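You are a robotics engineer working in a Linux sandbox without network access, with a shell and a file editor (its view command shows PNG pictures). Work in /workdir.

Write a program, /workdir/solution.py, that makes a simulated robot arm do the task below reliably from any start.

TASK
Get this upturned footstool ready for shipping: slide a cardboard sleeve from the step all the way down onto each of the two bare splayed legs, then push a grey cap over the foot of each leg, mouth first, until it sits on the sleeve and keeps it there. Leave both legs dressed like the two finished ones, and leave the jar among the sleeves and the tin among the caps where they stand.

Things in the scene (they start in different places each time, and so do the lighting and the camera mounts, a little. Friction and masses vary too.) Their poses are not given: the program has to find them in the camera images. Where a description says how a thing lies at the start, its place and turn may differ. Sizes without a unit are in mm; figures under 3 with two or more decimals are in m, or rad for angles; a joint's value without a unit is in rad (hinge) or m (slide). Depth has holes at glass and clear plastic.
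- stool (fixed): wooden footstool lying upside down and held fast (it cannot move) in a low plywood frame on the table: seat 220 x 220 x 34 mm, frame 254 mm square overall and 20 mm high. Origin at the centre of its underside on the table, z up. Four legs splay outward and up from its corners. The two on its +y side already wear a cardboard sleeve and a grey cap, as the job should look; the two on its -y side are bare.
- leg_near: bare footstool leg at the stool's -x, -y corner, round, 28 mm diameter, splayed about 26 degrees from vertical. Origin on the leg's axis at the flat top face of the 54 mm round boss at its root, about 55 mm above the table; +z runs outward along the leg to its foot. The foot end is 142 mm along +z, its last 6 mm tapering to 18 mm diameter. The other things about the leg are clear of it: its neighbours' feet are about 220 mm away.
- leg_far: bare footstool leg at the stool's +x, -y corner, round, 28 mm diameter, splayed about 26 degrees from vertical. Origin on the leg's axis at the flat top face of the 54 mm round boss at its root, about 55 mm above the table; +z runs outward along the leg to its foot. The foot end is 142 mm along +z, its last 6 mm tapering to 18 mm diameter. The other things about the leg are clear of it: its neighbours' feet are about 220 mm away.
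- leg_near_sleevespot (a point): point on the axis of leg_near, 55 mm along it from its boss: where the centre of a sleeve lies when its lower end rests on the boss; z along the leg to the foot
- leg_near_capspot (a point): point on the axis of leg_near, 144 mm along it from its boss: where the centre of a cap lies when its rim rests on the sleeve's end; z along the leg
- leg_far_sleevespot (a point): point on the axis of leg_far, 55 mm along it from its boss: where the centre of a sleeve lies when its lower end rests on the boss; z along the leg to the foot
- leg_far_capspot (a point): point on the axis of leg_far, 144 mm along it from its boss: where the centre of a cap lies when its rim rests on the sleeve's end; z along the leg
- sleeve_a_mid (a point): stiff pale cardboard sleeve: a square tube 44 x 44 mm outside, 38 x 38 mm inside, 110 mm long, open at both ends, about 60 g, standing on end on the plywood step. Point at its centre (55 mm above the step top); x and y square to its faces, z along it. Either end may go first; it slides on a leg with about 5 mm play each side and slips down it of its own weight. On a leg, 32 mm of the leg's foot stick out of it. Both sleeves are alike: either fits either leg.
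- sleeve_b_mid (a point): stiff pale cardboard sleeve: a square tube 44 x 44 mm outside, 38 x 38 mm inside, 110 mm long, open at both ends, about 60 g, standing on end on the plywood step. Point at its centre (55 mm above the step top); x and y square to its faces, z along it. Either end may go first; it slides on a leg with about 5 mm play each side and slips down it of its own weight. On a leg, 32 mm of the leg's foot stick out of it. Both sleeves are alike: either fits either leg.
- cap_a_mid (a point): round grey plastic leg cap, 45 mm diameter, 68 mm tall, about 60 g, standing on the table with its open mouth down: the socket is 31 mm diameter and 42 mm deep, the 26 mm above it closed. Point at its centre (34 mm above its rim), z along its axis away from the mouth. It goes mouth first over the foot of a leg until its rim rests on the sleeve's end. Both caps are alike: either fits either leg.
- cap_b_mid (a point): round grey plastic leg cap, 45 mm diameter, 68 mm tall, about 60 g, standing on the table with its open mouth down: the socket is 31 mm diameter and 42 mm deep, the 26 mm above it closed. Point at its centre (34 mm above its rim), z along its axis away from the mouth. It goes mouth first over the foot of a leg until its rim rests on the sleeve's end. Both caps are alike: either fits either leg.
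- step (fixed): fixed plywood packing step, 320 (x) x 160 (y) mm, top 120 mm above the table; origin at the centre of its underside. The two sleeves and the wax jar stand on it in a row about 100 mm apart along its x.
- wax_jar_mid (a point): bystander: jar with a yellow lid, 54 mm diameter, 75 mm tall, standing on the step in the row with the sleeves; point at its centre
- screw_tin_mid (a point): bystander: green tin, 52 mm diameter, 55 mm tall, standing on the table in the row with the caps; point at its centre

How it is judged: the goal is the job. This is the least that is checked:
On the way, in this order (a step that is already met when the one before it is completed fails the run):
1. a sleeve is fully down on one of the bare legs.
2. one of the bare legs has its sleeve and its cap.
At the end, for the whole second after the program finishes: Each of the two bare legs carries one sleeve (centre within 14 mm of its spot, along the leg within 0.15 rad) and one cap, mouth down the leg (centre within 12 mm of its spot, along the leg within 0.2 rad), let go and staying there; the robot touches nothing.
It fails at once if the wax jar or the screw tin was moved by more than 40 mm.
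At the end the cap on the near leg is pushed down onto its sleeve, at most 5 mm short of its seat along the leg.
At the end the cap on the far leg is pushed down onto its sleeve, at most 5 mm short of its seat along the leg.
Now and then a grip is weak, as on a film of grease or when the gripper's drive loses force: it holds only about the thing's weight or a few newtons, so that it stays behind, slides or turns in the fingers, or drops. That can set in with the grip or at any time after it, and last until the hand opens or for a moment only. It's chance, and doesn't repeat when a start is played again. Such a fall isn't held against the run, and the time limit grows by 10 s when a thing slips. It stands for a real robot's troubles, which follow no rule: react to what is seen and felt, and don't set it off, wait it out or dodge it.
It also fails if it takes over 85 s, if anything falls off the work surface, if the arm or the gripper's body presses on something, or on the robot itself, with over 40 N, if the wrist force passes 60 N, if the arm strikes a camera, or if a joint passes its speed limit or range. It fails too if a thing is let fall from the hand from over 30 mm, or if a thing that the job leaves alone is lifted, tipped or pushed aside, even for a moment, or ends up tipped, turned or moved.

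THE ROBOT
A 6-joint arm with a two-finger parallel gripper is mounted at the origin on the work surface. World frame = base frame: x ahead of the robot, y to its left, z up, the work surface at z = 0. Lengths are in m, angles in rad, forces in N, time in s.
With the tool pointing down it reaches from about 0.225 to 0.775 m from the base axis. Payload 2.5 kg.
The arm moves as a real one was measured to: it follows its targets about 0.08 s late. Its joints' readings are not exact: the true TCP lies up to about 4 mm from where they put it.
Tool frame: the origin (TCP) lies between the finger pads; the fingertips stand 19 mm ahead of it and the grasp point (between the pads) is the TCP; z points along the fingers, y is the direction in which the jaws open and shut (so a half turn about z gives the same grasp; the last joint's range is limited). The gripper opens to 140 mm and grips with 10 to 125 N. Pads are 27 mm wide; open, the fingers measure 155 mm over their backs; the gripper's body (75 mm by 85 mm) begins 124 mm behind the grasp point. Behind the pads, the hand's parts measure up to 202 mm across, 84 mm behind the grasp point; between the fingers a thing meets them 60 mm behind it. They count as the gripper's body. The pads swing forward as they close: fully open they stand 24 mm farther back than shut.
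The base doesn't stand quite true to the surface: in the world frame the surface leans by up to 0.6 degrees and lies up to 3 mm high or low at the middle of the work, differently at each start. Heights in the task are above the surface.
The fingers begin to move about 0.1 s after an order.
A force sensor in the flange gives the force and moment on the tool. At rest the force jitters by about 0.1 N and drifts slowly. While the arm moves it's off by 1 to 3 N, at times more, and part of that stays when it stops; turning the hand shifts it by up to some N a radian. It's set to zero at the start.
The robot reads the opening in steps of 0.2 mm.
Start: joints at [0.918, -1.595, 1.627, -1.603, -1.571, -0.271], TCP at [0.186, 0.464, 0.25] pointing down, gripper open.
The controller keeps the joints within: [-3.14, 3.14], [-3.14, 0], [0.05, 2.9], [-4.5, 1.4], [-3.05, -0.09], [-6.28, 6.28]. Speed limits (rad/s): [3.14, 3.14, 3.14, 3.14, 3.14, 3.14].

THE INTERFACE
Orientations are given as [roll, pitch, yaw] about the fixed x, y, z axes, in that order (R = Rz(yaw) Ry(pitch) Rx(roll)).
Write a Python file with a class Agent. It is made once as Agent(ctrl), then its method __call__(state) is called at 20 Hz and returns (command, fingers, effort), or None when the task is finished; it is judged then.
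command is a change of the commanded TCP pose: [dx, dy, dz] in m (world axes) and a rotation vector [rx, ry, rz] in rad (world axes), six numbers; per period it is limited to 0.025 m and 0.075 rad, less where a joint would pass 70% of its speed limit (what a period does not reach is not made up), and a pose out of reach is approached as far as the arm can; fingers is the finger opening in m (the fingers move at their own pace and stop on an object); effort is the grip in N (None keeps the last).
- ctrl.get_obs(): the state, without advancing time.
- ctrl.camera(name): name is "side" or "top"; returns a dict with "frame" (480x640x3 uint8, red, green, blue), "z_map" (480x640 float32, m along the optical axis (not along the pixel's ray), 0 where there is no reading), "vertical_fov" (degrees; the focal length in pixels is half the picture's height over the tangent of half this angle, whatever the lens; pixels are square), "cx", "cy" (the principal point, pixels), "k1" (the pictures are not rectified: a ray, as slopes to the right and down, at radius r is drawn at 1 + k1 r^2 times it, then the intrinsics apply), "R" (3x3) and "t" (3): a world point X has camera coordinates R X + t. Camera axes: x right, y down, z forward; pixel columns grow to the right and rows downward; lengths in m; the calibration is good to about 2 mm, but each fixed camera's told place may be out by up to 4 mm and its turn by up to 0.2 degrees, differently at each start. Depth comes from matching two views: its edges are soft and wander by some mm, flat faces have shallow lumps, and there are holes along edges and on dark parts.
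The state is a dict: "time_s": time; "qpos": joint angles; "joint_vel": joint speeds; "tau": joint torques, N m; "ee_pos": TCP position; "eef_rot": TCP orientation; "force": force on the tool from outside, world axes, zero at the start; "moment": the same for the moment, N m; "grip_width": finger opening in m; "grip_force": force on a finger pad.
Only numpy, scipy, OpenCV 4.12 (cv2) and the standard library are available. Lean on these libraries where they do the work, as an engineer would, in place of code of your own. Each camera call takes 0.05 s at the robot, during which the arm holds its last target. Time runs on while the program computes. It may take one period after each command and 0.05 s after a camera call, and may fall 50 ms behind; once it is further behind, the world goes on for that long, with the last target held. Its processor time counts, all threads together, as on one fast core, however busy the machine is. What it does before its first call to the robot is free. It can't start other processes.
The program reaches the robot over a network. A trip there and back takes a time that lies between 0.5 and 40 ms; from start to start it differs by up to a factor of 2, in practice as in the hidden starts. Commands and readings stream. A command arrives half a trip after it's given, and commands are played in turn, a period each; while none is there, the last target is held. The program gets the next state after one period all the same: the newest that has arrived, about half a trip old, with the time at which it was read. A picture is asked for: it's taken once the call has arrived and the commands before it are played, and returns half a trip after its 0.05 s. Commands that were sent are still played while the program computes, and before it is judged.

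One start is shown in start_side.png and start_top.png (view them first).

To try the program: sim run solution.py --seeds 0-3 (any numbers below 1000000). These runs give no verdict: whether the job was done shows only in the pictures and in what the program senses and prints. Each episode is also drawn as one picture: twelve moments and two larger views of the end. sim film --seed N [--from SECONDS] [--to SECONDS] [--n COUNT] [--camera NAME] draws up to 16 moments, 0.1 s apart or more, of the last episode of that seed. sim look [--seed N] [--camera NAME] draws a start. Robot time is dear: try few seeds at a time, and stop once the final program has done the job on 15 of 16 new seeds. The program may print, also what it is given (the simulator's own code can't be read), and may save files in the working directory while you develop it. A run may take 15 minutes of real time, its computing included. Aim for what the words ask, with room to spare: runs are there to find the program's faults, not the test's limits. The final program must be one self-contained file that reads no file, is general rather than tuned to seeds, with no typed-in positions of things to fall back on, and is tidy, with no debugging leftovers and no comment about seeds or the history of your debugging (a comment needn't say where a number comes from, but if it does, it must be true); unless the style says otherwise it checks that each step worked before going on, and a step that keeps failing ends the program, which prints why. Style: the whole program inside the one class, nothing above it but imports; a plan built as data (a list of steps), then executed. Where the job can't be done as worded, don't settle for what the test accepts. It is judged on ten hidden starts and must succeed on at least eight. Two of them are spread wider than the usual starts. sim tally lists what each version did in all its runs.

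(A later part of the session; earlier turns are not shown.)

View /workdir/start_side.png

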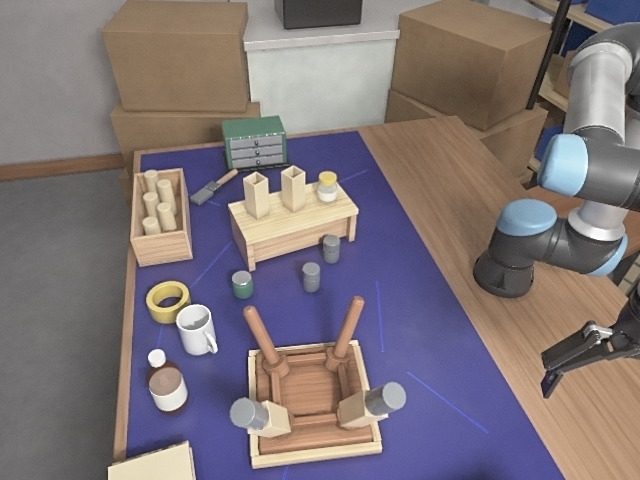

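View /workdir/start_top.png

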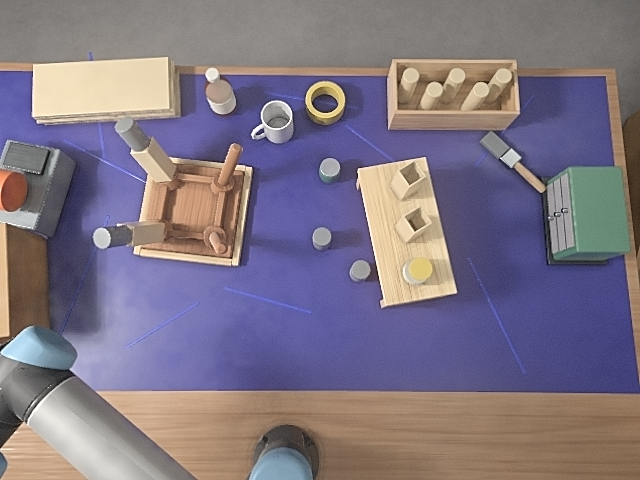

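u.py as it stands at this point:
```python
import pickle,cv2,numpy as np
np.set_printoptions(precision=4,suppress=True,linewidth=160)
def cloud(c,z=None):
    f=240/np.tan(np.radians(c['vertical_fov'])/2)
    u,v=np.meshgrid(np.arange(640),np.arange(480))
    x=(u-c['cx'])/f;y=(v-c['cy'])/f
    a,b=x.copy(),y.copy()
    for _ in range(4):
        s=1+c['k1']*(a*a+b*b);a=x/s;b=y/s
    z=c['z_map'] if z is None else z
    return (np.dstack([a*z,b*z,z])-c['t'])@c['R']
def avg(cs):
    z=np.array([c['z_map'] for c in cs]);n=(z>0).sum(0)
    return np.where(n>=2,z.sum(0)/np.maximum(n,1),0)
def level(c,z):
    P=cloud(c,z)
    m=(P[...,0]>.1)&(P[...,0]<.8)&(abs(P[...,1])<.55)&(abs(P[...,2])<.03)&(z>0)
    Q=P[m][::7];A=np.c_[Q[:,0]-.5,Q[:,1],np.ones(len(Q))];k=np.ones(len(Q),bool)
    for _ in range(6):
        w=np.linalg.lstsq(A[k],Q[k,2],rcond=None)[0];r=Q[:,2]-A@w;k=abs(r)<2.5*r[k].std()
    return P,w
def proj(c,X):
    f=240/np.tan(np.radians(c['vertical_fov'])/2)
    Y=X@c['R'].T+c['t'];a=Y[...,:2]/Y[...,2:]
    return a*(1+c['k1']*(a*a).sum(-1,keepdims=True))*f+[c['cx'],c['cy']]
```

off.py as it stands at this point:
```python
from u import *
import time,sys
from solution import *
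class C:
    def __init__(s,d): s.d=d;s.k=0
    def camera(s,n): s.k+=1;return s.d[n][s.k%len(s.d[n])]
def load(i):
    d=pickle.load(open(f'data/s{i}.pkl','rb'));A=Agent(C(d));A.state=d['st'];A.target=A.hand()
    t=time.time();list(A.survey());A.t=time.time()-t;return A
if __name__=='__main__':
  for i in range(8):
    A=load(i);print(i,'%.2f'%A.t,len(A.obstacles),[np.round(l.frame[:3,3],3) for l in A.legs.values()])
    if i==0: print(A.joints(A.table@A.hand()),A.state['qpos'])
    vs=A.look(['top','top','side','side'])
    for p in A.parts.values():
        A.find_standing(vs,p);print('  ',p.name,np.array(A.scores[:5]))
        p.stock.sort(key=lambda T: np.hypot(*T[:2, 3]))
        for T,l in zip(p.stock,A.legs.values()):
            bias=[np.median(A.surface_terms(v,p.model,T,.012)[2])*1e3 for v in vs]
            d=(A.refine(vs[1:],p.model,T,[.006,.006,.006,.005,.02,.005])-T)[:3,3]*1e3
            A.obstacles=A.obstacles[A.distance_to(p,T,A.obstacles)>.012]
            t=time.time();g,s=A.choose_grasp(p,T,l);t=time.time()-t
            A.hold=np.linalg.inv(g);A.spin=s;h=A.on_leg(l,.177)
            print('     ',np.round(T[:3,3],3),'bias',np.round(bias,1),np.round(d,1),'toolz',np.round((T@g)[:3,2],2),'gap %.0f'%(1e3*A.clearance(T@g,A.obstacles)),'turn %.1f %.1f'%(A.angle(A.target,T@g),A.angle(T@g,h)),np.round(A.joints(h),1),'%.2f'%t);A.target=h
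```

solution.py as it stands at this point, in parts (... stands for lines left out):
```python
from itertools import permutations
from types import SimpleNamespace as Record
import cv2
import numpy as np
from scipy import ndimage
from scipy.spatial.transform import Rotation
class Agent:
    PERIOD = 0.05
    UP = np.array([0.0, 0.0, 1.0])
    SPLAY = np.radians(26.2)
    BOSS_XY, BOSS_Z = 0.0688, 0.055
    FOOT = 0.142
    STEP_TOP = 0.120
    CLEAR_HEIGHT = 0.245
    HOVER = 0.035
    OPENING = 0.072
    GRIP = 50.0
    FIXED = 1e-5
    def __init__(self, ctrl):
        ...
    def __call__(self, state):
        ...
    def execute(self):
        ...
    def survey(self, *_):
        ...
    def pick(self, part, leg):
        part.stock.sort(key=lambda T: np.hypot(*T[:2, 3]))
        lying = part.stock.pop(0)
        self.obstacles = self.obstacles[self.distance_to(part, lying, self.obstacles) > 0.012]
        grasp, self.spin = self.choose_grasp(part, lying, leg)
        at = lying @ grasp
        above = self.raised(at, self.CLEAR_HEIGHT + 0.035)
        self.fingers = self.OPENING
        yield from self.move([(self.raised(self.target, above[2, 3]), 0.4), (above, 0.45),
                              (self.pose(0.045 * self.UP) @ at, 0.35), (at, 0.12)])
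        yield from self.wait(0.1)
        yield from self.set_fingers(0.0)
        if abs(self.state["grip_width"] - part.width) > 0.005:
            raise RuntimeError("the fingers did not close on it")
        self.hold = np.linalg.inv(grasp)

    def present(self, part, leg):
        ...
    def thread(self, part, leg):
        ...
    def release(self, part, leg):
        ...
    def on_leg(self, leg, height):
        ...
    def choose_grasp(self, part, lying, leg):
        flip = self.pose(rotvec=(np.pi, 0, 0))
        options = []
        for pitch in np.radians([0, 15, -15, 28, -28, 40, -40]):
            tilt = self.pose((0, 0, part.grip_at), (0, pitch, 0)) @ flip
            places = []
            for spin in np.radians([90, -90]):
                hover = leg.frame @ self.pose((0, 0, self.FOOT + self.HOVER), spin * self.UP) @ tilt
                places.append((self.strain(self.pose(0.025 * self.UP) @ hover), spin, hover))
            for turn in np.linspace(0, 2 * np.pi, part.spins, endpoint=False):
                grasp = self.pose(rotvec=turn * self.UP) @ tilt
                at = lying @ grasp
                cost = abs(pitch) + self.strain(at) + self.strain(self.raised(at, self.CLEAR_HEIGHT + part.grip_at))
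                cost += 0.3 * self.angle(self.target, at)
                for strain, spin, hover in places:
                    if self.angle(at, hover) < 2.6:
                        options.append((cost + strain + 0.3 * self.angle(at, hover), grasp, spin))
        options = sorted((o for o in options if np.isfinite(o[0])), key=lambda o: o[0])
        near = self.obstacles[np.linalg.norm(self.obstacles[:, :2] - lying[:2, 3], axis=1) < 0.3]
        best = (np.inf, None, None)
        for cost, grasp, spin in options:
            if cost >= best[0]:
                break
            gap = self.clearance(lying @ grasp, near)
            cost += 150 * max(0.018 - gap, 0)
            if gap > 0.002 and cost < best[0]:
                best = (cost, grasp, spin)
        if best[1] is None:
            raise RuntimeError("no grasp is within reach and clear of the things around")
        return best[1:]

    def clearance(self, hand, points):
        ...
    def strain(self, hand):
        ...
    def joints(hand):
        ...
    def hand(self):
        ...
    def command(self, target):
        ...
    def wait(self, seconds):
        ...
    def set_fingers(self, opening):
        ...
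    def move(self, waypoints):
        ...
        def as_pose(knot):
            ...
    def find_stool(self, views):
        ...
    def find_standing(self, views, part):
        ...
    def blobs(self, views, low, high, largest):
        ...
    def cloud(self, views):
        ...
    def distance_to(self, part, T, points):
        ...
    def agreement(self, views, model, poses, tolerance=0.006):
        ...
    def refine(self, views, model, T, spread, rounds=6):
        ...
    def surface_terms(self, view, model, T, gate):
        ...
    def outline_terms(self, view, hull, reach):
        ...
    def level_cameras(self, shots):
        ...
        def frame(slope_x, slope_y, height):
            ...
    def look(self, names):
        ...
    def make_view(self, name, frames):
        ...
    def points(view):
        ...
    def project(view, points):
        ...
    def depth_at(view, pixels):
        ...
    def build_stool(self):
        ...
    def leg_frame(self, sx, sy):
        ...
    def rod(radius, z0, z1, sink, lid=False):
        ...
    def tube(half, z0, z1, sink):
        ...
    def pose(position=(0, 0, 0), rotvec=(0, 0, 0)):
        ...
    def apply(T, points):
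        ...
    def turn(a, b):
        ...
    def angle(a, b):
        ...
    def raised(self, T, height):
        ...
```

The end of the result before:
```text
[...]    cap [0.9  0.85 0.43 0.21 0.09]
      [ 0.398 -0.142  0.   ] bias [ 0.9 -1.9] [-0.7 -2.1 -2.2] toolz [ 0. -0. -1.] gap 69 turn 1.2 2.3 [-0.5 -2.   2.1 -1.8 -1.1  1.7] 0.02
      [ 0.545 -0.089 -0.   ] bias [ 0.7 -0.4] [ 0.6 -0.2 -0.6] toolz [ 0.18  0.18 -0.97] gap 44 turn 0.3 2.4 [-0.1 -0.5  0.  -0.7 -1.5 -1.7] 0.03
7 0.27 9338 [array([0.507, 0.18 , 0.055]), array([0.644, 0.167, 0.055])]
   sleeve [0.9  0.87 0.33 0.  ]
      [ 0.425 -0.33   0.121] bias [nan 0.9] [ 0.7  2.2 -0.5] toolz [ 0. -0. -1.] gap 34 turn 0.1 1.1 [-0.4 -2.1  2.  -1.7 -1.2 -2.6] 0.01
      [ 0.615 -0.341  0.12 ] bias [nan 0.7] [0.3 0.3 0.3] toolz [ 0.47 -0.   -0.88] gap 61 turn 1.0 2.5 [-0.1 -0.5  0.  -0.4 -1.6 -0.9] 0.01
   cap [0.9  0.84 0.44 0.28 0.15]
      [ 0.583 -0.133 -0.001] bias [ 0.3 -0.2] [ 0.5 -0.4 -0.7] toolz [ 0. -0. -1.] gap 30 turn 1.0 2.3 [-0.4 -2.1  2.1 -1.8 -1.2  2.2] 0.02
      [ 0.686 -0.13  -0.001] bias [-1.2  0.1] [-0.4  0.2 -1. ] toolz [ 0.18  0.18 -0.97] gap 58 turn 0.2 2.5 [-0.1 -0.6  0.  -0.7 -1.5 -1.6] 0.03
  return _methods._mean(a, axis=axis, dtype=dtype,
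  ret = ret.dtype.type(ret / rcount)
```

```bash
cd /workdir; python3 - <<'E'
s=open('solution.py').read()
s=s.replace("""        grasp, self.spin = self.choose_grasp(part, lying, leg)
        at = lying @ grasp
""","""        at, self.hold, self.spin = self.choose_grasp(part, lying, leg)
""").replace("""        self.hold = np.linalg.inv(grasp)
""","")
s=s.replace("""                grasp = self.pose(rotvec=turn * self.UP) @ tilt
                at = lying @ grasp
""","""                at = lying @ self.pose(rotvec=turn * self.UP) @ tilt
""").replace("self.angle(at, hover), grasp, spin))","self.angle(at, hover), at, np.linalg.inv(tilt), spin))")
s=s.replace("best = (np.inf, None, None)","best = (np.inf, None)").replace("for cost, grasp, spin in options","for cost, at, hold, spin in options").replace("self.clearance(lying @ grasp, near)","self.clearance(at, near)").replace("best = (cost, grasp, spin)","best = (cost, at, hold, spin)")
s=s.replace("""            for spin in np.radians([90, -90]):""","""            for spin in np.radians(np.arange(0, 360, 45)):""").replace("places.append((self.strain(self.pose(0.025 * self.UP) @ hover), spin, hover))","places.append((self.strain(self.pose(0.025 * self.UP) @ hover) + 0.5 * abs(np.cos(spin)), spin, hover))")
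open('solution.py','w').write(s)
s=open('off.py').read()
s=s.replace("g,s=A.choose","at,ho,s=A.choose").replace("A.hold=np.linalg.inv(g);","A.hold=ho;").replace("(T@g)","(at)").replace("T@g","at").replace("'%.2f'%t)","'spin %.0f'%np.degrees(s),'%.2f'%t)")
open('off.py','w').write(s)
E
OMP_NUM_THREADS=1 python3 -W ignore off.py | grep toolz | cut -c1-28,62-
cat > devtail.py <<'E'

import pickle, hashlib, os, sys
_Base = Agent
class _Ctrl:
    def __init__(s, c, a): s.c = c; s.a = a
    def camera(s, n):
        r = s.c.camera(n); s.a.shots.append((s.a.state['time_s'], n, r, s.a.state)); return r
    def get_obs(s): return s.c.get_obs()
class Agent(_Base):
    def __init__(s, ctrl):
        s.shots = []; s.log = []; s.phase = ''; s.notes = []
        super().__init__(_Ctrl(ctrl, s))
        for n in {p[0] for p in s.plan} | set(getattr(s, 'TRACE', ())) | {x for x in ('recover','press','put_down','search') if hasattr(s, x)}:
            setattr(s, n, s._wrap(n, getattr(s, n)))
    def _wrap(s, n, f):
        def g(*a, **k):
            t0 = s.state['time_s']; old = s.phase
            s.phase = n + ' ' + ' '.join(x.name for x in a if hasattr(x, 'name')); ph = s.phase
            h0 = getattr(s, 'hold', None); i0 = len(s.log)
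            try:
                r = yield from f(*a, **k)
            finally:
                x = ''
                if n == 'present' and h0 is not None:
                    d = np.linalg.inv(h0) @ s.hold
                    x = 'dhold %s %s' % (np.round(d[:3, 3] * 1e3, 1), np.round(np.degrees(cv2.Rodrigues(d[:3, :3])[0][:, 0]), 1))
                if n == 'thread':
                    d = np.linalg.inv(a[1].frame) @ s.hand() @ s.hold
                    x = 'mouth %s' % np.round(d[:3, 3] * 1e3, 1)
                L = s.log[i0:]
                if L: x += ' Fmax %.0f w %.1f gf %.0f' % (max(np.linalg.norm(l[1]['force']) for l in L), s.state['grip_width'] * 1e3, s.state['grip_force'])
                print('%5.1f-%5.1f %s %s' % (t0, s.state['time_s'], ph, x))
                s.phase = old
            return r
        return g
    def __call__(s, st):
        r = super().__call__(st)
        s.log.append((s.phase, st, s.target, s.hand(), getattr(s, 'hold', None), s.fingers))
        if r is None or (st['time_s'] > 83 and len(s.log) % 100 == 0):
            h = hashlib.md5(np.asarray(s.shots[0][2]['t']).tobytes()).hexdigest()[:6]
            pickle.dump(dict(log=s.log, shots=s.shots, legs=getattr(s, 'legs', None), mounts=s.mounts, table=s.table), open('/workdir/data/r_%s.pkl' % h, 'wb'))
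            print('saved', h)
        return r
E
cat > go.sh <<'E'
cd /workdir; cat solution.py devtail.py $2 > dev.py; sim run dev.py --seeds $1
E
chmod +x go.sh; time ./go.sh 0
```

```text
      [ 0.436 -0.329  0.121]] toolz [ 0. -0. -1.] gap 31 turn 0.2 1.3 [-0.6 -2.1  2.  -1.6 -1.1 -2.8] spin 270 0.01
      [ 0.538 -0.349  0.121]] toolz [ 0.44 -0.17 -0.88] gap 61 turn 0.8 1.1 [-0.5 -1.1  1.1 -1.3 -0.9  2.1] spin 270 0.01
      [ 0.47  -0.147 -0.   ]] toolz [ 0. -0. -1.] gap 36 turn 1.0 0.8 [-0.5 -2.1  2.1 -1.8 -1.2 -2.7] spin 270 0.05
      [ 0.666 -0.122 -0.001]toolz [ 0.07  0.25 -0.97] gap 48 turn 1.0 0.8 [-0.4 -1.   0.9 -1.2 -1.1 -1. ] spin 90 0.05
      [ 0.545 -0.311  0.12 ]] toolz [ 0.  0. -1.] gap 29 turn 0.4 1.0 [-0.7 -2.   1.9 -1.4 -1.1  3.1] spin 270 0.01
      [ 0.644 -0.286  0.12 ]lz [ 0.46  0.07 -0.88] gap 65 turn 0.9 0.9 [-0.3 -0.9  0.7 -1.1 -1.   1.9] spin 270 0.01
      [ 0.488 -0.049 -0.   ]toolz [ 0. -0. -1.] gap 42 turn 1.0 0.8 [-0.6 -2.   2.  -1.6 -1.1 -3.1] spin 270 0.05
      [ 0.663 -0.057 -0.   ]toolz [ 0.    0.47 -0.88] gap 19 turn 1.0 0.8 [-0.3 -1.   1.  -1.2 -1.  -1.3] spin 90 0.04
      [ 0.567 -0.282  0.12 ]] toolz [-0. -0. -1.] gap 25 turn 0.1 1.2 [-0.7 -2.1  2.  -1.5 -1.1 -2.9] spin 270 0.01
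      [ 0.661 -0.284  0.121]] toolz [ 0.47  0.04 -0.88] gap 66 turn 1.1 0.7 [-0.5 -1.1  1.  -1.3 -0.9  2. ] spin 270 0.01
      [ 0.446 -0.086 -0.   ]] toolz [-0. -0. -1.] gap 40 turn 1.0 0.8 [-0.6 -2.1  2.1 -1.7 -1.1 -2.8] spin 270 0.05
      [ 0.532 -0.146  0.001]toolz [ 0.    0.26 -0.97] gap 20 turn 0.8 1.0 [-0.4 -1.   0.9 -1.2 -1.1 -1.1] spin 90 0.05
      [ 0.44  -0.376  0.121]] toolz [ 0. -0. -1.] gap 25 turn 0.2 1.0 [-0.6 -2.2  2.  -1.5 -1.1 -3. ] spin 270 0.01
      [ 0.536 -0.369  0.121]] toolz [ 0.25  0.08 -0.97] gap 51 turn 1.1 0.7 [-0.3 -1.   0.8 -1.1 -1.1  2.1] spin 270 0.01
      [ 0.463 -0.057  0.   ]] toolz [-0. -0. -1.] gap 66 turn 0.9 0.9 [-0.5 -2.2  2.1 -1.6 -1.1 -2.9] spin 270 0.05
      [ 0.564 -0.033 -0.001]] toolz [-0.    0.26 -0.97] gap 46 turn 0.9 0.9 [-0.3 -1.1  1.  -1.2 -1.1 -1.1] spin 90 0.05
      [ 0.456 -0.298  0.12 ]lz [ 0.  0. -1.] gap 26 turn 0.2 0.9 [-0.6 -2.   2.  -1.7 -1.1 -2.7] spin 270 0.01
      [ 0.555 -0.288  0.119]lz [ 0.47 -0.04 -0.88] gap 58 turn 1.0 0.9 [-0.5 -1.   0.9 -1.3 -0.9  2.1] spin 270 0.01
      [ 0.436 -0.105 -0.001]] toolz [ 0.  0. -1.] gap 33 turn 1.0 0.8 [-0.5 -2.   2.  -1.8 -1.2 -2.7] spin 270 0.04
      [ 0.539 -0.103 -0.001]] toolz [ 0.47 -0.   -0.88] gap 40 turn 1.0 0.8 [-0.5 -1.   1.  -1.4 -0.9  2.1] spin 270 0.05
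      [ 0.543 -0.32   0.12 ]] toolz [-0. -0. -1.] gap 30 turn 0.1 1.1 [-0.4 -2.   2.  -1.7 -1.2 -2.6] spin 270 0.01
      [ 0.643 -0.304  0.12 ]lz [ 0.45  0.14 -0.88] gap 66 turn 1.2 0.6 [-0.4 -1.   0.9 -1.3 -0.9  2.1] spin 270 0.01
      [ 0.483 -0.147  0.   ]toolz [ 0. -0. -1.] gap 28 turn 1.0 1.1 [-0.3 -2.   2.1 -1.9 -1.2  0.6] spin 90 0.05
      [ 0.626 -0.072 -0.001]] toolz [ 0.26 -0.   -0.97] gap 40 turn 0.9 0.8 [-0.3 -0.9  0.7 -1.2 -1.1 -1. ] spin 90 0.04
      [ 0.512 -0.367  0.122]] toolz [ 0. -0. -1.] gap 26 turn 0.7 0.6 [-0.5 -2.1  2.  -1.6 -1.1 -2.8] spin 270 0.01
      [ 0.61  -0.339  0.121]toolz [ 0.45  0.12 -0.88] gap 66 turn 1.2 0.7 [-0.4 -1.   0.9 -1.3 -0.9  2.1] spin 270 0.01
      [ 0.398 -0.142  0.   ]] toolz [ 0. -0. -1.] gap 51 turn 1.1 0.7 [-0.5 -2.   2.1 -1.8 -1.1 -2.7] spin 270 0.04
      [ 0.545 -0.089 -0.   ]] toolz [ 0.26 -0.   -0.97] gap 70 turn 0.9 0.9 [-0.3 -0.9  0.7 -1.1 -1.1  2.1] spin 270 0.04
      [ 0.425 -0.33   0.121]toolz [ 0. -0. -1.] gap 34 turn 0.1 1.1 [-0.4 -2.1  2.  -1.7 -1.2 -2.6] spin 270 0.01
      [ 0.615 -0.341  0.12 ]lz [ 0.47 -0.   -0.88] gap 61 turn 1.0 0.8 [-0.4 -1.1  1.  -1.4 -0.9  2.2] spin 270 0.01
      [ 0.583 -0.133 -0.001]] toolz [ 0. -0. -1.] gap 42 turn 1.0 0.8 [-0.4 -2.1  2.1 -1.8 -1.2 -2.6] spin 270 0.04
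      [ 0.686 -0.13  -0.001]] toolz [ 0.26 -0.   -0.97] gap 53 turn 1.0 0.8 [-0.3 -1.   0.9 -1.2 -1.1  2.2] spin 270 0.04
seed 0: stopped at 95.01 s: out of time (95.01 s, 0.21 s of it while the program computed)
  peaks (forces smoothed over 0.04 s; joint_speed as a share of its limit): {'wrist_N': 36.64, 'joint_speed': 0.5}
  printed:
      0.0-  0.3 survey   Fmax 0 w 140.1 gf 0
      0.3-  3.6 pick sleeve near  Fmax 15 w 42.6 gf 50
      3.6-  5.8 present sleeve near dhold [-4.8 -4.5  0.2] [-0.   0.4 -0. ] Fmax 10 w 42.6 gf 50
      5.8- 64.5 thread sleeve near mouth [ 5.5 -4.3  2.2] Fmax 41 w 42.6 gf 50
     64.5- 65.6 release sleeve near  Fmax 8 w 72.0 gf 0
     65.6- 68.0 pick sleeve far  Fmax 13 w 42.6 gf 51
     68.0- 70.1 present sleeve far dhold [-0.6  0.7  0. ] [-0.   0.1  0. ] Fmax 15 w 42.6 gf 51
     70.1- 75.8 thread sleeve far mouth [0.3 0.3 0.8] Fmax 18 w 42.6 gf 51
     75.8- 76.9 release sleeve far  Fmax 16 w 72.0 gf 0
     76.9- 79.5 pick cap near  Fmax 16 w 43.0 gf 50
     79.5- 81.6 present cap near dhold [ 2.4 -3.6 -4.5] [-0.   0.1 -0. ] Fmax 14 w 44.4 gf 12
    saved 5d24bc
     81.6- 86.4 thread cap near mouth [  0.1   0.2 100. ] Fmax 44 w 43.2 gf 49
     86.4- 87.5 release cap near  Fmax 21 w 72.0 gf 0
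     87.5- 90.0 pick cap far  Fmax 10 w 43.0 gf 50
    saved 5d24bc
     90.0- 92.1 present cap far dhold [1.3 0.6 2.8] [-0.   0.2  0. ] Fmax 7 w 43.0 gf 49
     92.1- 95.0 thread cap far mouth [ -0.   -0.  119.2] Fmax 6 w 43.0 gf 49
seed 0 drawn, picture: /workdir/pics/film_9_0.png
1 run

real	1m36.624s
user	0m0.017s
sys	0m0.013s
```

View /workdir/pics/film_9_0.png

```bash
cd /workdir; cat > lg.py <<'E'
from u import *
import sys
from scipy.spatial.transform import Rotation as Ro
d=pickle.load(open(f'data/r_{sys.argv[1]}.pkl','rb'));t0,t1=float(sys.argv[2]),float(sys.argv[3]);ev=int(sys.argv[4]) if len(sys.argv)>4 else 1
for k,(ph,st,tg,h,hold,fi) in enumerate(d['log']):
    if t0<=st['time_s']<=t1 and k%ev==0:
        L=d['legs']['far' if 'far' in ph else 'near'].frame;Li=np.linalg.inv(L);hold=np.eye(4) if hold is None else hold
        f=lambda v:' '.join('%6.1f'%x for x in v)
        print('%5.2f %-8s'%(st['time_s'],ph[:8]),'tg',f((Li@tg@hold)[:3,3]*1e3),'at',f((Li@h@hold)[:3,3]*1e3),'F',f(st['force']@L[:3,:3]),'M',' '.join('%5.2f'%x for x in st['moment']@L[:3,:3]),'w %.1f %.0f'%(st['grip_width']*1e3,st['grip_force']))
E
python3 lg.py 5d24bc 2.6 11 2; python3 lg.py 5d24bc 11 65 100; python3 lg.py 5d24bc 78.8 87 2
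```

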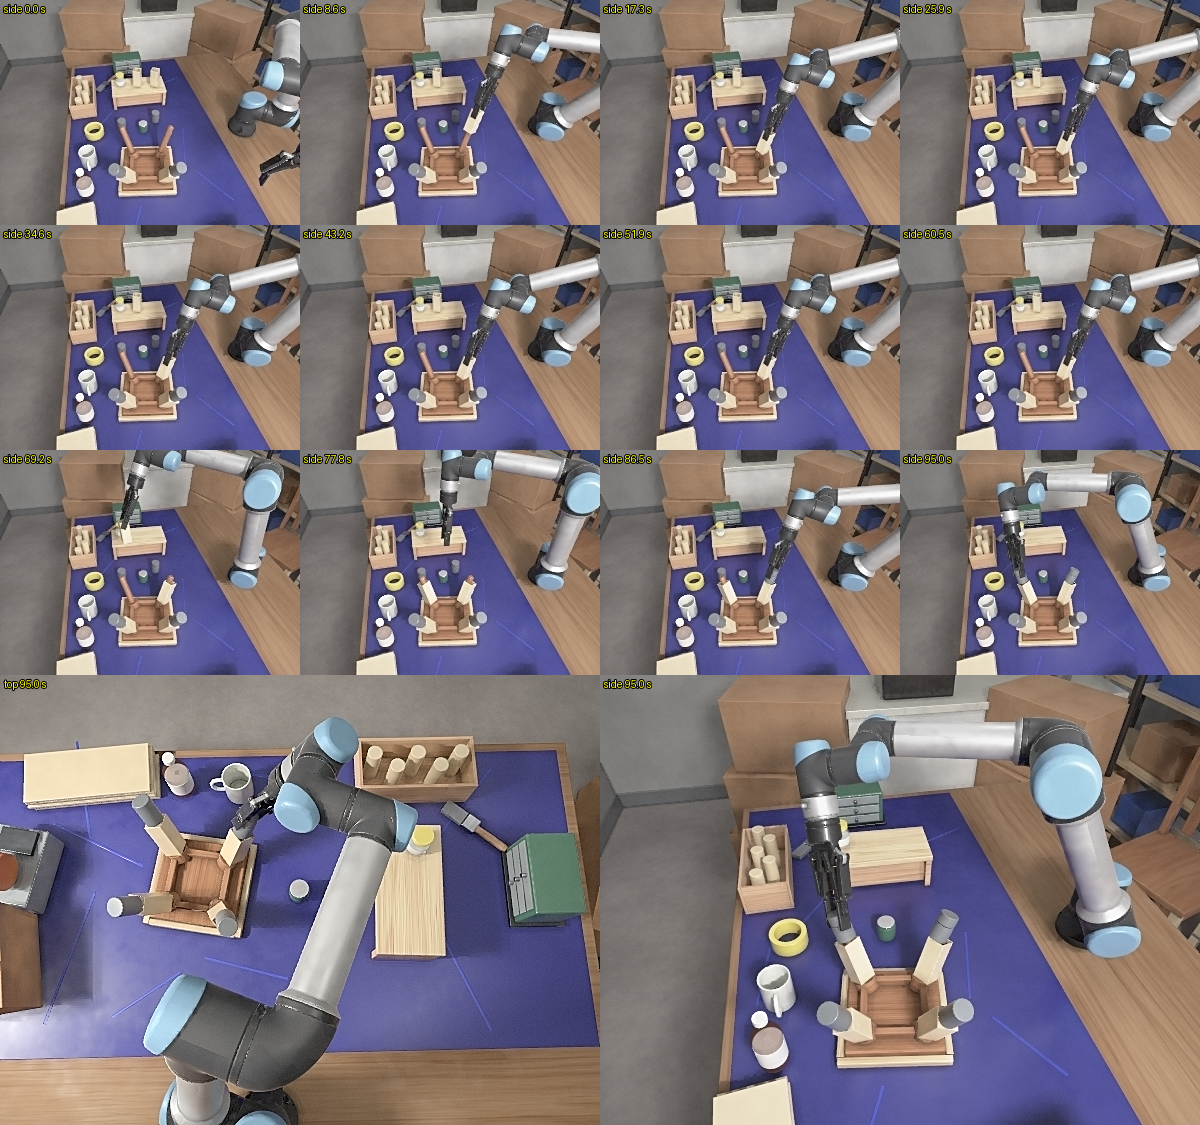

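```text
 2.65 pick sle tg  228.5  322.7  231.1 at  214.7  302.8  244.9 F   -0.9    4.0    0.9 M  0.40 -0.12  0.19 w 72.0 0
 2.75 pick sle tg  234.7  323.3  219.0 at  225.6  319.7  235.4 F   -0.5    2.6   -0.9 M  0.30 -0.10  0.15 w 72.0 0
 2.85 pick sle tg  240.0  323.3  208.3 at  232.8  323.1  223.0 F   -0.3    2.2   -0.2 M  0.08 -0.01  0.03 w 72.0 0
 2.95 pick sle tg  244.2  323.3  199.6 at  238.2  323.3  212.1 F   -1.6    1.1   -0.2 M  0.02  0.02 -0.01 w 72.0 0
 3.05 pick sle tg  246.2  323.3  195.6 at  242.8  323.2  202.6 F   -1.0    1.7   -0.9 M  0.05  0.04  0.00 w 72.0 0
 3.15 pick sle tg  246.5  323.3  195.1 at  245.6  323.1  196.8 F   -0.2    1.5   -1.6 M  0.04  0.01  0.02 w 72.0 0
 3.25 pick sle tg  246.5  323.3  195.1 at  246.4  323.2  195.1 F   -0.8    1.4   -0.3 M  0.04  0.02  0.01 w 72.0 0
 3.35 pick sle tg  246.5  323.3  195.1 at  246.5  323.3  195.0 F   -1.0    1.2    0.1 M  0.04  0.01  0.01 w 72.0 0
 3.45 pick sle tg  246.5  323.3  195.1 at  246.5  323.3  195.1 F   -0.7    1.2   -0.4 M  0.05  0.01  0.01 w 66.0 0
 3.55 pick sle tg  246.5  323.3  195.1 at  246.4  323.4  195.1 F   -7.2    0.2   13.0 M -0.93 -0.20 -0.45 w 42.6 50
 3.65 present  tg  246.4  323.3  195.3 at  246.3  323.6  195.3 F   -2.0    1.1    2.3 M  0.04  0.01  0.01 w 42.6 50
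 3.75 present  tg  244.6  323.3  198.9 at  246.3  323.4  195.4 F   -0.2    1.1   -1.3 M  0.04  0.01  0.02 w 42.6 50
 3.85 present  tg  239.6  323.3  209.1 at  245.4  323.1  197.3 F    0.0    1.3   -1.6 M  0.03  0.01  0.01 w 42.6 50
 3.95 present  tg  230.7  323.3  227.1 at  241.7  323.0  204.9 F    0.3    0.5   -2.6 M  0.02  0.01  0.00 w 42.6 50
 4.05 present  tg  217.6  323.3  253.7 at  234.2  323.0  220.0 F    0.1    0.9   -2.7 M  0.01  0.01 -0.01 w 42.6 50
 4.15 present  tg  201.9  321.1  281.8 at  222.7  323.1  243.4 F    0.3    1.5   -2.4 M  0.02  0.02 -0.01 w 42.6 50
 4.25 present  tg  184.2  307.8  295.1 at  207.7  322.4  271.6 F   -0.8    3.7    0.9 M  0.25 -0.06  0.10 w 42.6 50
 4.35 present  tg  163.9  280.7  290.0 at  190.7  313.9  290.8 F    0.5    4.7    0.7 M  0.41 -0.17  0.17 w 42.6 50
 4.45 present  tg  142.4  248.1  278.3 at  171.3  291.6  292.2 F   -0.6    1.6   -0.7 M  0.17 -0.18  0.07 w 42.6 50
 4.55 present  tg  120.7  214.7  266.5 at  150.1  260.3  282.6 F   -0.6   -0.8   -2.1 M -0.09 -0.22 -0.04 w 42.6 50
 4.65 present  tg   98.8  180.6  254.8 at  128.5  226.9  270.9 F    0.9   -0.5   -0.7 M -0.18 -0.36 -0.07 w 42.6 50
 4.75 present  tg   76.8  146.0  243.4 at  106.6  193.0  259.2 F    3.0   -0.7    2.0 M -0.21 -0.49 -0.08 w 42.6 50
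 4.85 present  tg   54.8  110.7  232.1 at   84.6  158.6  247.6 F    3.8   -0.8    0.3 M -0.23 -0.66 -0.08 w 42.6 50
 4.95 present  tg   32.9   74.8  221.1 at   62.6  123.6  236.2 F    3.3   -2.0    0.9 M -0.21 -0.79 -0.07 w 42.6 50
 5.05 present  tg   11.7   39.0  210.3 at   40.7   88.0  225.1 F    5.6   -2.2    1.1 M -0.23 -0.91 -0.07 w 42.6 50
 5.15 present  tg   -2.6   11.5  199.0 at   19.2   52.2  214.2 F    8.8   -4.4    1.7 M -0.32 -1.01 -0.04 w 42.6 50
 5.25 present  tg   -4.4    0.9  187.3 at    2.1   21.3  203.3 F    6.8   -2.7    3.3 M -0.46 -1.00 -0.00 w 42.6 50
 5.35 present  tg   -1.2    0.0  179.4 at   -4.1    4.4  191.7 F    5.6   -4.3    2.6 M -0.39 -1.10  0.00 w 42.6 50
 5.45 present  tg   -0.0    0.0  177.1 at   -2.2    0.1  182.1 F    7.4   -2.8    1.7 M -0.16 -1.25 -0.01 w 42.6 50
 5.55 present  tg   -0.0   -0.0  177.0 at   -0.2   -0.2  177.7 F    6.9   -2.5    1.9 M -0.09 -1.25 -0.00 w 42.6 50
 5.65 present  tg   -0.0   -0.0  177.0 at    0.1   -0.1  177.0 F    7.2   -2.9    2.1 M -0.10 -1.22  0.01 w 42.6 50
 5.75 thread s tg   -4.5    4.8  177.1 at   -4.5    4.8  177.2 F    7.2   -2.5    1.8 M -0.10 -1.21  0.00 w 42.6 50
 6.04 thread s tg   -4.1    4.3  174.4 at   -4.5    4.8  177.1 F    7.0   -2.4    2.2 M -0.09 -1.21 -0.00 w 42.6 50
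 6.14 thread s tg   -2.9    3.0  167.3 at   -4.2    4.5  175.5 F    7.0   -2.7    2.6 M -0.09 -1.19  0.00 w 42.6 50
 6.24 thread s tg   -1.4    1.4  158.2 at   -3.4    3.7  170.1 F    7.5   -2.8    2.6 M -0.08 -1.20 -0.00 w 42.6 50
 6.34 thread s tg   -0.3    0.4  152.0 at   -1.9    2.1  161.5 F    7.0   -2.7    2.0 M -0.10 -1.21  0.00 w 42.6 50
 6.44 thread s tg   -0.0    0.0  150.1 at   -0.6    0.6  154.1 F    7.4   -3.0    1.2 M -0.11 -1.23  0.02 w 42.6 50
 6.54 thread s tg    0.0   -0.0  150.0 at   -0.0   -0.0  150.7 F    7.4   -2.7    2.0 M -0.11 -1.23  0.01 w 42.6 50
 6.64 thread s tg    0.0   -0.0  150.0 at    0.1   -0.1  150.0 F    7.0   -2.6    2.3 M -0.10 -1.22  0.00 w 42.6 50
 6.74 thread s tg    0.0   -0.0  149.2 at    0.1   -0.0  150.0 F    7.0   -3.0    2.2 M -0.10 -1.21 -0.00 w 42.6 50
 6.84 thread s tg    0.0   -0.0  147.8 at    0.0    0.0  149.6 F    7.1   -2.9    2.2 M -0.10 -1.21  0.01 w 42.6 50
 6.94 thread s tg    0.0   -0.0  146.3 at    0.1   -0.0  148.3 F    6.9   -3.0    2.3 M -0.10 -1.22  0.00 w 42.6 50
 7.04 thread s tg    0.0   -0.0  144.9 at    0.1   -0.0  146.8 F    7.2   -2.8    2.3 M -0.08 -1.22  0.00 w 42.6 50
 7.14 thread s tg    0.0   -0.0  143.4 at    0.1   -0.0  145.4 F    6.7   -3.1    2.7 M -0.11 -1.21  0.01 w 42.6 50
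 7.24 thread s tg    0.0   -0.0  141.9 at    0.1   -0.0  143.9 F    6.6   -2.9    1.4 M -0.09 -1.21 -0.00 w 42.6 50
 7.34 thread s tg    0.0   -0.0  140.4 at    0.1   -0.0  142.4 F    7.1   -2.1    1.9 M -0.07 -1.22  0.01 w 42.6 50
 7.44 thread s tg    0.0   -0.0  139.0 at    0.1   -0.0  140.9 F    7.3   -2.6    1.8 M -0.07 -1.22  0.01 w 42.6 50
 7.54 thread s tg    0.0   -0.0  137.5 at    0.1   -0.0  139.5 F    6.2   -2.8    1.6 M -0.08 -1.20  0.01 w 42.6 50
 7.64 thread s tg    0.0   -0.0  136.0 at    0.1   -0.0  138.0 F    6.6   -2.6    1.6 M -0.09 -1.20  0.01 w 42.6 50
 7.74 thread s tg    0.0   -0.0  134.5 at    0.1   -0.0  136.5 F    6.6   -2.9    1.6 M -0.08 -1.19  0.01 w 42.6 50
 7.84 thread s tg    0.0   -0.0  133.0 at    0.1   -0.0  135.0 F    6.4   -2.5    1.9 M -0.08 -1.20  0.01 w 42.6 50
 7.94 thread s tg    0.0   -0.0  131.5 at    0.1   -0.0  133.5 F    6.6   -2.7    1.9 M -0.08 -1.20  0.01 w 42.6 50
 8.04 thread s tg    0.0   -0.0  130.0 at    0.1   -0.0  132.0 F    6.7   -2.9    1.9 M -0.08 -1.20  0.00 w 42.6 50
 8.14 thread s tg    0.0   -0.0  128.5 at    0.1   -0.0  130.5 F    6.7   -2.8    2.4 M -0.10 -1.20 -0.00 w 42.6 50
 8.24 thread s tg    0.0   -0.0  127.0 at    0.1   -0.0  129.0 F    6.9   -2.6    2.7 M -0.08 -1.22  0.00 w 42.6 50
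 8.34 thread s tg    0.0   -0.0  123.7 at    0.1   -0.0  127.5 F    7.0   -2.6    3.3 M -0.08 -1.23  0.01 w 42.6 50
 8.44 thread s tg    0.0   -0.0  118.6 at   -0.0    0.1  125.2 F    7.5   -2.8    3.1 M -0.08 -1.22  0.01 w 42.6 50
 8.54 thread s tg    0.0   -0.0  112.7 at    0.0    0.0  120.4 F    6.7   -2.8    2.0 M -0.09 -1.21  0.01 w 42.6 50
 8.64 thread s tg    0.0    0.0  106.8 at    0.0    0.0  114.8 F    7.8   -2.1    2.5 M -0.09 -1.22  0.01 w 42.6 50
 8.74 thread s tg    0.0    0.0  100.8 at    0.1   -0.0  108.9 F    6.6   -2.4    2.1 M -0.10 -1.21  0.01 w 42.6 50
 8.84 thread s tg    0.0    0.0   94.8 at    0.1   -0.0  103.0 F    7.2   -3.0    2.1 M -0.10 -1.23  0.02 w 42.6 50
 8.94 thread s tg    0.0    0.0   89.0 at    0.1   -0.0   97.0 F    7.9   -2.6    2.5 M -0.09 -1.24  0.01 w 42.6 50
 9.04 thread s tg    0.0    0.0   83.5 at    0.1   -0.0   91.1 F    7.6   -2.5    2.6 M -0.08 -1.24  0.00 w 42.6 50
 9.14 thread s tg    0.0   -0.0   77.8 at    0.1   -0.0   85.5 F    6.6   -2.6    2.4 M -0.08 -1.21  0.01 w 42.6 50
 9.24 thread s tg    0.0   -0.0   72.0 at    0.1   -0.0   79.9 F    7.1   -2.8    2.2 M -0.09 -1.22  0.01 w 42.6 50
 9.34 thread s tg    0.0    0.0   66.0 at    0.1   -0.0   74.2 F    6.3   -2.5    1.8 M -0.09 -1.20  0.01 w 42.6 50
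 9.44 thread s tg    0.0    0.0   60.4 at    0.1   -0.0   68.2 F    7.1   -3.2    2.9 M -0.10 -1.23  0.00 w 42.6 50
 9.54 thread s tg    0.0    0.0   54.4 at    0.1   -0.0   62.4 F    7.3   -2.3    1.5 M -0.08 -1.23  0.01 w 42.6 50
 9.64 thread s tg    0.0    0.0   48.6 at    0.1   -0.0   56.5 F    6.8   -1.3    2.4 M -0.08 -1.24  0.01 w 42.6 50
 9.74 thread s tg    0.0    0.0   42.6 at    0.1   -0.0   50.7 F    7.3   -2.6    2.2 M -0.08 -1.22  0.01 w 42.6 50
 9.84 thread s tg    0.0    0.0   36.9 at    0.1   -0.0   44.8 F    6.5   -2.5    2.7 M -0.09 -1.20  0.01 w 42.6 50
 9.94 thread s tg    0.0    0.0   31.1 at    0.1   -0.0   38.9 F    7.1   -2.8    2.1 M -0.07 -1.21  0.01 w 42.6 50
10.04 thread s tg    0.0    0.0   25.1 at    0.1   -0.0   33.2 F    7.2   -3.4    2.0 M -0.12 -1.22  0.00 w 42.6 50
10.14 thread s tg    0.0    0.0   19.2 at    0.1   -0.0   27.3 F    6.5   -3.0    1.5 M -0.09 -1.20  0.00 w 42.6 50
10.24 thread s tg    0.0    0.0   13.3 at    0.1   -0.0   21.3 F    7.0   -3.3    2.6 M -0.08 -1.21  0.01 w 42.6 50
10.34 thread s tg   -0.0    0.0    9.6 at    0.1   -0.0   15.4 F    7.4   -2.5    2.1 M -0.09 -1.22 -0.00 w 42.6 50
10.44 thread s tg    0.0    0.0    8.1 at    0.2   -0.1   10.5 F    6.8   -3.4    1.5 M -0.10 -1.23  0.01 w 42.6 50
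10.54 thread s tg    0.0    0.0    6.6 at    0.1   -0.1    8.6 F    6.8   -2.7    2.1 M -0.10 -1.22  0.01 w 42.6 50
10.64 thread s tg    0.0    0.0    5.1 at    0.1   -0.0    7.1 F    7.2   -2.1    2.3 M -0.08 -1.21  0.01 w 42.6 50
10.74 thread s tg    0.0    0.0    3.7 at    0.1   -0.0    5.6 F    6.8   -2.4    2.5 M -0.10 -1.21  0.00 w 42.6 50
10.84 thread s tg    0.0    0.0    2.3 at    0.1   -0.0    4.2 F    6.9   -2.7    2.4 M -0.10 -1.21  0.01 w 42.6 50
10.94 thread s tg    0.0    0.0    0.8 at    0.1   -0.0    2.8 F    7.1   -2.6    2.1 M -0.11 -1.22  0.01 w 42.6 50
15.64 thread s tg    0.8   -0.8    1.2 at    0.6   -0.6    2.2 F    7.0   -2.0    2.5 M -0.03 -1.21  0.01 w 42.6 50
20.64 thread s tg    1.6   -1.7    1.5 at    1.3   -1.3    2.2 F    6.6   -1.5    3.6 M  0.07 -1.15  0.01 w 42.6 50
25.64 thread s tg    2.0   -2.5    1.6 at    1.6   -2.0    2.2 F    6.8   -2.5    4.7 M  0.10 -1.14  0.01 w 42.6 50
30.64 thread s tg    2.5   -3.3    1.6 at    2.1   -2.8    2.2 F    6.5   -2.1    4.9 M  0.13 -1.12  0.01 w 42.6 50
35.64 thread s tg    2.9   -4.2    1.1 at    2.8   -4.0    2.2 F    6.9   -2.3    2.4 M -0.06 -1.21  0.00 w 42.6 50
40.64 thread s tg    3.7   -4.7    1.0 at    3.3   -4.2    1.9 F    8.6   -5.3   23.0 M -0.89 -2.45 -0.05 w 42.6 52
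45.64 thread s tg    4.8   -4.7    2.1 at    4.2   -3.9    2.0 F    7.3   -2.4   11.4 M  0.13 -1.35  0.02 w 42.6 51
50.64 thread s tg    5.9   -4.8    1.5 at    5.2   -4.0    1.8 F   10.6   -8.1   33.1 M -1.99 -3.11 -0.07 w 42.6 53
55.64 thread s tg    5.8   -4.8    1.9 at    5.0   -3.9    2.1 F    6.0   -1.3    9.6 M  0.47 -1.00  0.03 w 42.6 51
60.64 thread s tg    5.8   -4.7    1.0 at    5.4   -4.3    2.1 F    5.8   -0.8    4.6 M  0.46 -0.80  0.01 w 42.6 50
78.83 pick cap tg  180.0  193.5   29.7 at  175.2  193.5   39.6 F   10.5    0.5    5.6 M  0.03 -0.43 -0.04 w 72.0 0
78.93 pick cap tg  180.9  193.5   28.0 at  179.1  193.3   31.8 F   12.0   -0.3    5.3 M  0.03 -0.44 -0.04 w 72.0 0
79.03 pick cap tg  181.0  193.5   27.9 at  180.8  193.4   28.5 F   11.6    0.4    5.5 M  0.03 -0.45 -0.03 w 72.0 0
79.13 pick cap tg  181.0  193.5   27.9 at  181.0  193.4   27.9 F   11.0    0.3    5.7 M  0.03 -0.45 -0.04 w 72.0 0
79.23 pick cap tg  181.0  193.5   27.9 at  181.0  193.5   27.9 F   11.0    0.2    5.9 M  0.03 -0.46 -0.03 w 72.0 0
79.33 pick cap tg  181.0  193.5   27.9 at  181.0  193.5   27.9 F   11.2    0.3    5.9 M  0.03 -0.46 -0.05 w 53.8 0
79.43 pick cap tg  181.0  193.5   27.9 at  180.6  193.8   28.1 F    8.5    0.2    9.5 M -0.03 -0.21 -0.08 w 43.0 50
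79.53 present  tg  180.3  193.5   29.2 at  180.6  193.8   28.1 F    8.7    0.4    9.1 M -0.01 -0.23 -0.07 w 43.0 50
79.63 present  tg  177.0  193.5   36.0 at  180.6  193.5   28.7 F   12.0    0.0    4.6 M  0.01 -0.45 -0.03 w 43.9 26
79.73 present  tg  170.1  193.5   49.9 at  178.5  193.2   33.2 F   12.4    0.2    3.9 M  0.04 -0.46 -0.01 w 44.4 11
79.83 present  tg  159.1  193.5   72.3 at  173.1  193.2   44.3 F   12.5    0.7    4.0 M  0.02 -0.45 -0.03 w 44.4 10
79.93 present  tg  144.5  193.5  101.9 at  163.6  193.2   63.5 F   12.1   -0.9    3.6 M  0.01 -0.47 -0.04 w 44.4 10
80.03 present  tg  129.1  193.5  133.3 at  150.1  193.4   90.6 F   12.2   -0.1    3.5 M  0.01 -0.47 -0.05 w 44.4 12
80.13 present  tg  113.6  193.5  164.7 at  134.7  193.7  121.7 F   12.5    1.1    5.1 M  0.02 -0.45 -0.04 w 44.4 12
80.23 present  tg   98.2  193.5  196.1 at  119.2  193.8  153.1 F   11.9    1.1    4.5 M  0.03 -0.48 -0.04 w 44.4 12
80.33 present  tg   82.9  191.0  224.5 at  103.7  193.8  184.6 F   11.7    0.2    5.3 M  0.03 -0.44 -0.04 w 44.4 12
80.43 present  tg   68.4  176.9  238.6 at   88.2  192.5  214.3 F   11.4    1.2    6.3 M  0.20 -0.48  0.05 w 44.4 12
80.53 present  tg   54.6  149.3  236.0 at   73.2  183.0  234.0 F   10.3    2.7    6.6 M  0.32 -0.48  0.11 w 44.4 12
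80.63 present  tg   41.0  117.5  228.1 at   59.3  160.1  237.1 F   10.4   -0.2    6.6 M  0.22 -0.56  0.07 w 44.4 12
80.73 present  tg   27.3   86.0  220.1 at   45.9  129.3  230.8 F    9.3    0.8    4.9 M  0.09 -0.71  0.02 w 44.4 12
80.83 present  tg   13.6   54.9  212.5 at   32.3   97.5  223.0 F    9.4   -1.9    2.6 M  0.06 -0.85  0.03 w 44.4 12
80.93 present  tg    0.9   25.7  204.8 at   18.6   66.3  215.3 F    9.2   -1.1    2.2 M  0.02 -0.99  0.04 w 44.4 12
81.03 present  tg   -5.4    6.4  195.4 at    5.4   36.4  207.7 F    9.2   -2.3    1.5 M -0.19 -1.08  0.01 w 44.4 12
81.13 present  tg   -3.6    0.3  184.7 at   -3.4   13.1  199.1 F    7.3   -5.9    2.3 M -0.44 -1.12 -0.01 w 44.4 12
81.23 present  tg   -0.6    0.0  178.3 at   -4.3    2.1  188.7 F    7.1   -4.1    1.8 M -0.34 -1.22 -0.01 w 44.4 12
81.33 present  tg   -0.0   -0.0  177.0 at   -1.4   -0.2  180.4 F    7.5   -3.3    1.4 M -0.14 -1.29 -0.01 w 44.4 12
81.43 present  tg   -0.0   -0.0  177.0 at   -0.1   -0.2  177.4 F    6.8   -3.1    1.6 M -0.11 -1.25  0.00 w 44.4 12
81.53 present  tg   -0.0   -0.0  177.0 at    0.1   -0.1  177.0 F    6.7   -3.0    2.0 M -0.12 -1.22 -0.02 w 44.4 12
81.83 thread c tg   -3.5   -2.2  171.5 at   -3.6   -2.4  172.4 F    6.8   -3.1    1.9 M -0.12 -1.21  0.00 w 44.4 12
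81.92 thread c tg   -2.7   -1.7  166.6 at   -3.5   -2.3  171.9 F    6.9   -3.2    2.6 M -0.13 -1.23 -0.01 w 44.4 12
82.03 thread c tg   -1.3   -0.9  158.3 at   -3.0   -1.8  168.6 F    7.4   -2.9    2.6 M -0.11 -1.22 -0.00 w 44.4 12
82.12 thread c tg   -0.3   -0.2  152.1 at   -1.8   -1.1  161.4 F    7.7   -2.5    2.0 M -0.09 -1.23  0.00 w 44.4 12
82.22 thread c tg   -0.0   -0.0  150.1 at   -0.5   -0.5  154.1 F    6.7   -3.3    1.1 M -0.10 -1.24 -0.00 w 44.4 12
82.33 thread c tg   -0.0   -0.0  150.0 at    0.0   -0.2  150.6 F    6.9   -2.5    1.8 M -0.09 -1.23  0.00 w 44.4 12
82.42 thread c tg   -0.0   -0.0  150.0 at    0.1   -0.1  150.0 F    6.9   -3.0    2.2 M -0.10 -1.22  0.00 w 44.4 12
82.53 thread c tg    0.0   -0.0  149.2 at    0.1   -0.0  149.9 F    6.9   -2.5    2.0 M -0.10 -1.21  0.01 w 44.4 12
82.62 thread c tg   -0.0   -0.0  147.8 at    0.1    0.0  149.6 F    6.8   -2.7    2.3 M -0.10 -1.22  0.01 w 44.4 12
82.72 thread c tg    0.0   -0.0  146.3 at    0.1   -0.0  148.3 F    7.2   -2.7    2.1 M -0.10 -1.23  0.01 w 44.4 12
82.83 thread c tg    0.0   -0.0  144.8 at    0.1   -0.0  146.8 F    7.1   -2.3    2.3 M -0.09 -1.22  0.00 w 44.4 12
82.92 thread c tg   -0.0   -0.0  143.3 at    0.1   -0.0  145.3 F    7.2   -2.1    2.0 M -0.08 -1.22  0.01 w 44.4 12
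83.03 thread c tg    0.0   -0.0  141.8 at    0.1   -0.0  143.8 F    6.8   -2.4    2.1 M -0.09 -1.21  0.00 w 44.4 12
83.12 thread c tg    0.0   -0.0  140.3 at    0.1   -0.0  142.3 F    6.4   -2.8    2.2 M -0.10 -1.22  0.01 w 44.4 12
83.22 thread c tg    0.0   -0.0  138.8 at    0.1   -0.0  140.8 F    7.0   -2.5    2.1 M -0.10 -1.22  0.01 w 44.4 12
83.33 thread c tg    0.0   -0.0  137.3 at    0.1   -0.0  139.3 F    6.8   -2.3    1.9 M -0.08 -1.22  0.01 w 44.4 12
83.42 thread c tg    0.0   -0.0  135.8 at    0.1   -0.0  137.8 F    6.9   -3.2    2.4 M -0.07 -1.29 -0.01 w 44.4 12
83.53 thread c tg    0.0   -0.0  134.4 at    0.1   -0.0  136.3 F    6.7   -3.0    2.3 M -0.06 -1.27  0.00 w 44.4 12
83.62 thread c tg    0.0   -0.0  132.9 at    0.1   -0.0  134.8 F    6.7   -2.3    2.1 M -0.08 -1.27 -0.00 w 44.4 12
83.72 thread c tg    0.0   -0.0  131.4 at    0.1   -0.0  133.4 F    6.9   -2.9    2.1 M -0.07 -1.28  0.01 w 44.4 12
83.83 thread c tg    0.0   -0.0  129.9 at    0.1   -0.0  131.9 F    6.9   -2.6    2.3 M -0.07 -1.27  0.01 w 44.4 12
83.92 thread c tg    0.0   -0.0  128.4 at    0.1   -0.0  130.4 F    6.9   -2.8    2.2 M -0.06 -1.28 -0.01 w 44.4 12
84.03 thread c tg    0.0   -0.0  126.9 at    0.1   -0.0  128.9 F    7.2   -2.7    2.1 M -0.08 -1.28 -0.00 w 44.4 12
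84.12 thread c tg    0.0   -0.0  121.0 at    0.1   -0.0  127.3 F    7.6   -3.0    2.5 M -0.06 -1.32 -0.00 w 44.4 12
84.22 thread c tg    0.0   -0.0  119.5 at    0.1    0.1  123.1 F    7.0   -2.8    1.4 M -0.06 -1.31  0.00 w 44.4 12
84.33 thread c tg    0.0   -0.0  118.0 at    0.2   -0.1  120.0 F    6.9   -2.6    1.7 M -0.06 -1.27  0.01 w 44.4 12
84.42 thread c tg    0.0   -0.0  116.5 at    0.1   -0.1  118.5 F    7.1   -2.8    2.3 M -0.07 -1.28 -0.00 w 44.4 12
84.53 thread c tg    0.0   -0.0  115.1 at    0.1   -0.0  117.0 F    7.0   -3.1    2.8 M -0.08 -1.29  0.01 w 44.4 12
84.62 thread c tg    0.0   -0.0  113.6 at    0.1   -0.0  115.5 F    7.4   -3.0    2.7 M -0.07 -1.31  0.00 w 44.4 12
84.72 thread c tg    0.0   -0.0  112.1 at    0.1   -0.0  114.1 F    7.2   -2.8    2.0 M -0.05 -1.30 -0.00 w 44.4 12
84.83 thread c tg    0.0   -0.0  110.6 at    0.1   -0.0  112.6 F    7.3   -2.9    2.4 M -0.07 -1.31  0.01 w 44.4 12
84.92 thread c tg    0.0   -0.0  109.3 at    0.1    0.0  111.2 F    7.2   -2.3    4.0 M -0.10 -1.38  0.01 w 44.4 13
85.03 thread c tg    0.0   -0.0  107.9 at    0.1    0.0  109.8 F    7.8   -2.0    4.2 M -0.08 -1.39  0.02 w 44.4 13
85.12 thread c tg    0.0   -0.0  106.6 at    0.1    0.1  108.4 F    7.6   -2.8    4.4 M -0.08 -1.39  0.00 w 44.4 13
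85.22 thread c tg   -0.0   -0.0  105.2 at    0.0    0.1  107.1 F    7.2   -2.8    3.8 M -0.10 -1.36  0.00 w 44.4 14
85.33 thread c tg    0.0   -0.0  103.8 at    0.0    0.1  105.7 F    7.7   -2.7    4.0 M -0.09 -1.36  0.01 w 44.4 14
85.42 thread c tg    0.0   -0.0  102.5 at    0.0    0.1  104.4 F    7.3   -2.6    3.7 M -0.10 -1.34 -0.00 w 44.4 15
85.53 thread c tg    0.0   -0.0  101.1 at    0.0    0.1  103.0 F    7.7   -2.2    4.0 M -0.07 -1.32  0.01 w 44.4 13
85.62 thread c tg    0.0   -0.0   99.7 at    0.0    0.0  101.6 F    7.5   -2.2    3.7 M -0.08 -1.31  0.00 w 44.4 12
85.72 thread c tg    0.0   -0.0   98.4 at    0.0    0.0  100.3 F    7.2   -2.6    3.9 M -0.09 -1.31  0.01 w 44.4 12
85.83 thread c tg    0.5   -0.2   98.9 at   -0.3    0.8   99.8 F   16.7   -7.7   39.5 M -2.05 -4.42  0.02 w 43.2 50
85.92 thread c tg    1.0   -0.4   99.5 at   -0.2    0.9   99.9 F   12.9   -5.7   28.7 M -1.17 -3.04  0.02 w 43.2 49
86.03 thread c tg    1.0   -0.4   99.2 at    0.1    0.3  100.1 F    6.9   -4.2   14.7 M -0.55 -1.04 -0.02 w 43.2 48
86.12 thread c tg    1.0   -0.4   98.7 at    0.1    0.1  100.1 F    6.5   -3.8   18.0 M -0.52 -0.92 -0.03 w 43.2 49
86.22 thread c tg    1.0   -0.5   98.9 at    0.0    0.4   99.9 F    8.2   -5.2   26.5 M -0.99 -1.57 -0.01 w 43.2 49
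86.33 thread c tg    1.0   -0.6   99.2 at    0.0    0.4  100.0 F    7.6   -4.6   23.5 M -0.81 -1.43 -0.01 w 43.2 49
86.42 release  tg    1.0   -0.6   99.1 at    0.1    0.2  100.0 F    6.9   -3.9   19.6 M -0.55 -1.13 -0.02 w 43.2 49
86.53 release  tg    1.0   -0.6   99.1 at    0.1    0.2  100.0 F    7.2   -3.6   19.8 M -0.51 -1.12 -0.01 w 43.2 49
86.62 release  tg    1.0   -0.6   99.1 at    0.9   -0.5   99.3 F    6.6   -2.8    2.3 M -0.12 -1.14  0.00 w 61.4 0
86.72 release  tg    1.0   -0.6   99.1 at    1.0   -0.6   99.1 F    7.0   -2.6    2.6 M -0.09 -1.12 -0.00 w 72.0 0
86.83 release  tg    1.0   -0.6   99.5 at    1.0   -0.6   99.1 F    6.6   -3.0    2.5 M -0.10 -1.13  0.00 w 72.0 0
86.92 release  tg    1.0   -0.6  104.8 at    1.1   -0.6   99.3 F    6.7   -2.9    2.4 M -0.10 -1.12 -0.00 w 72.0 0
```

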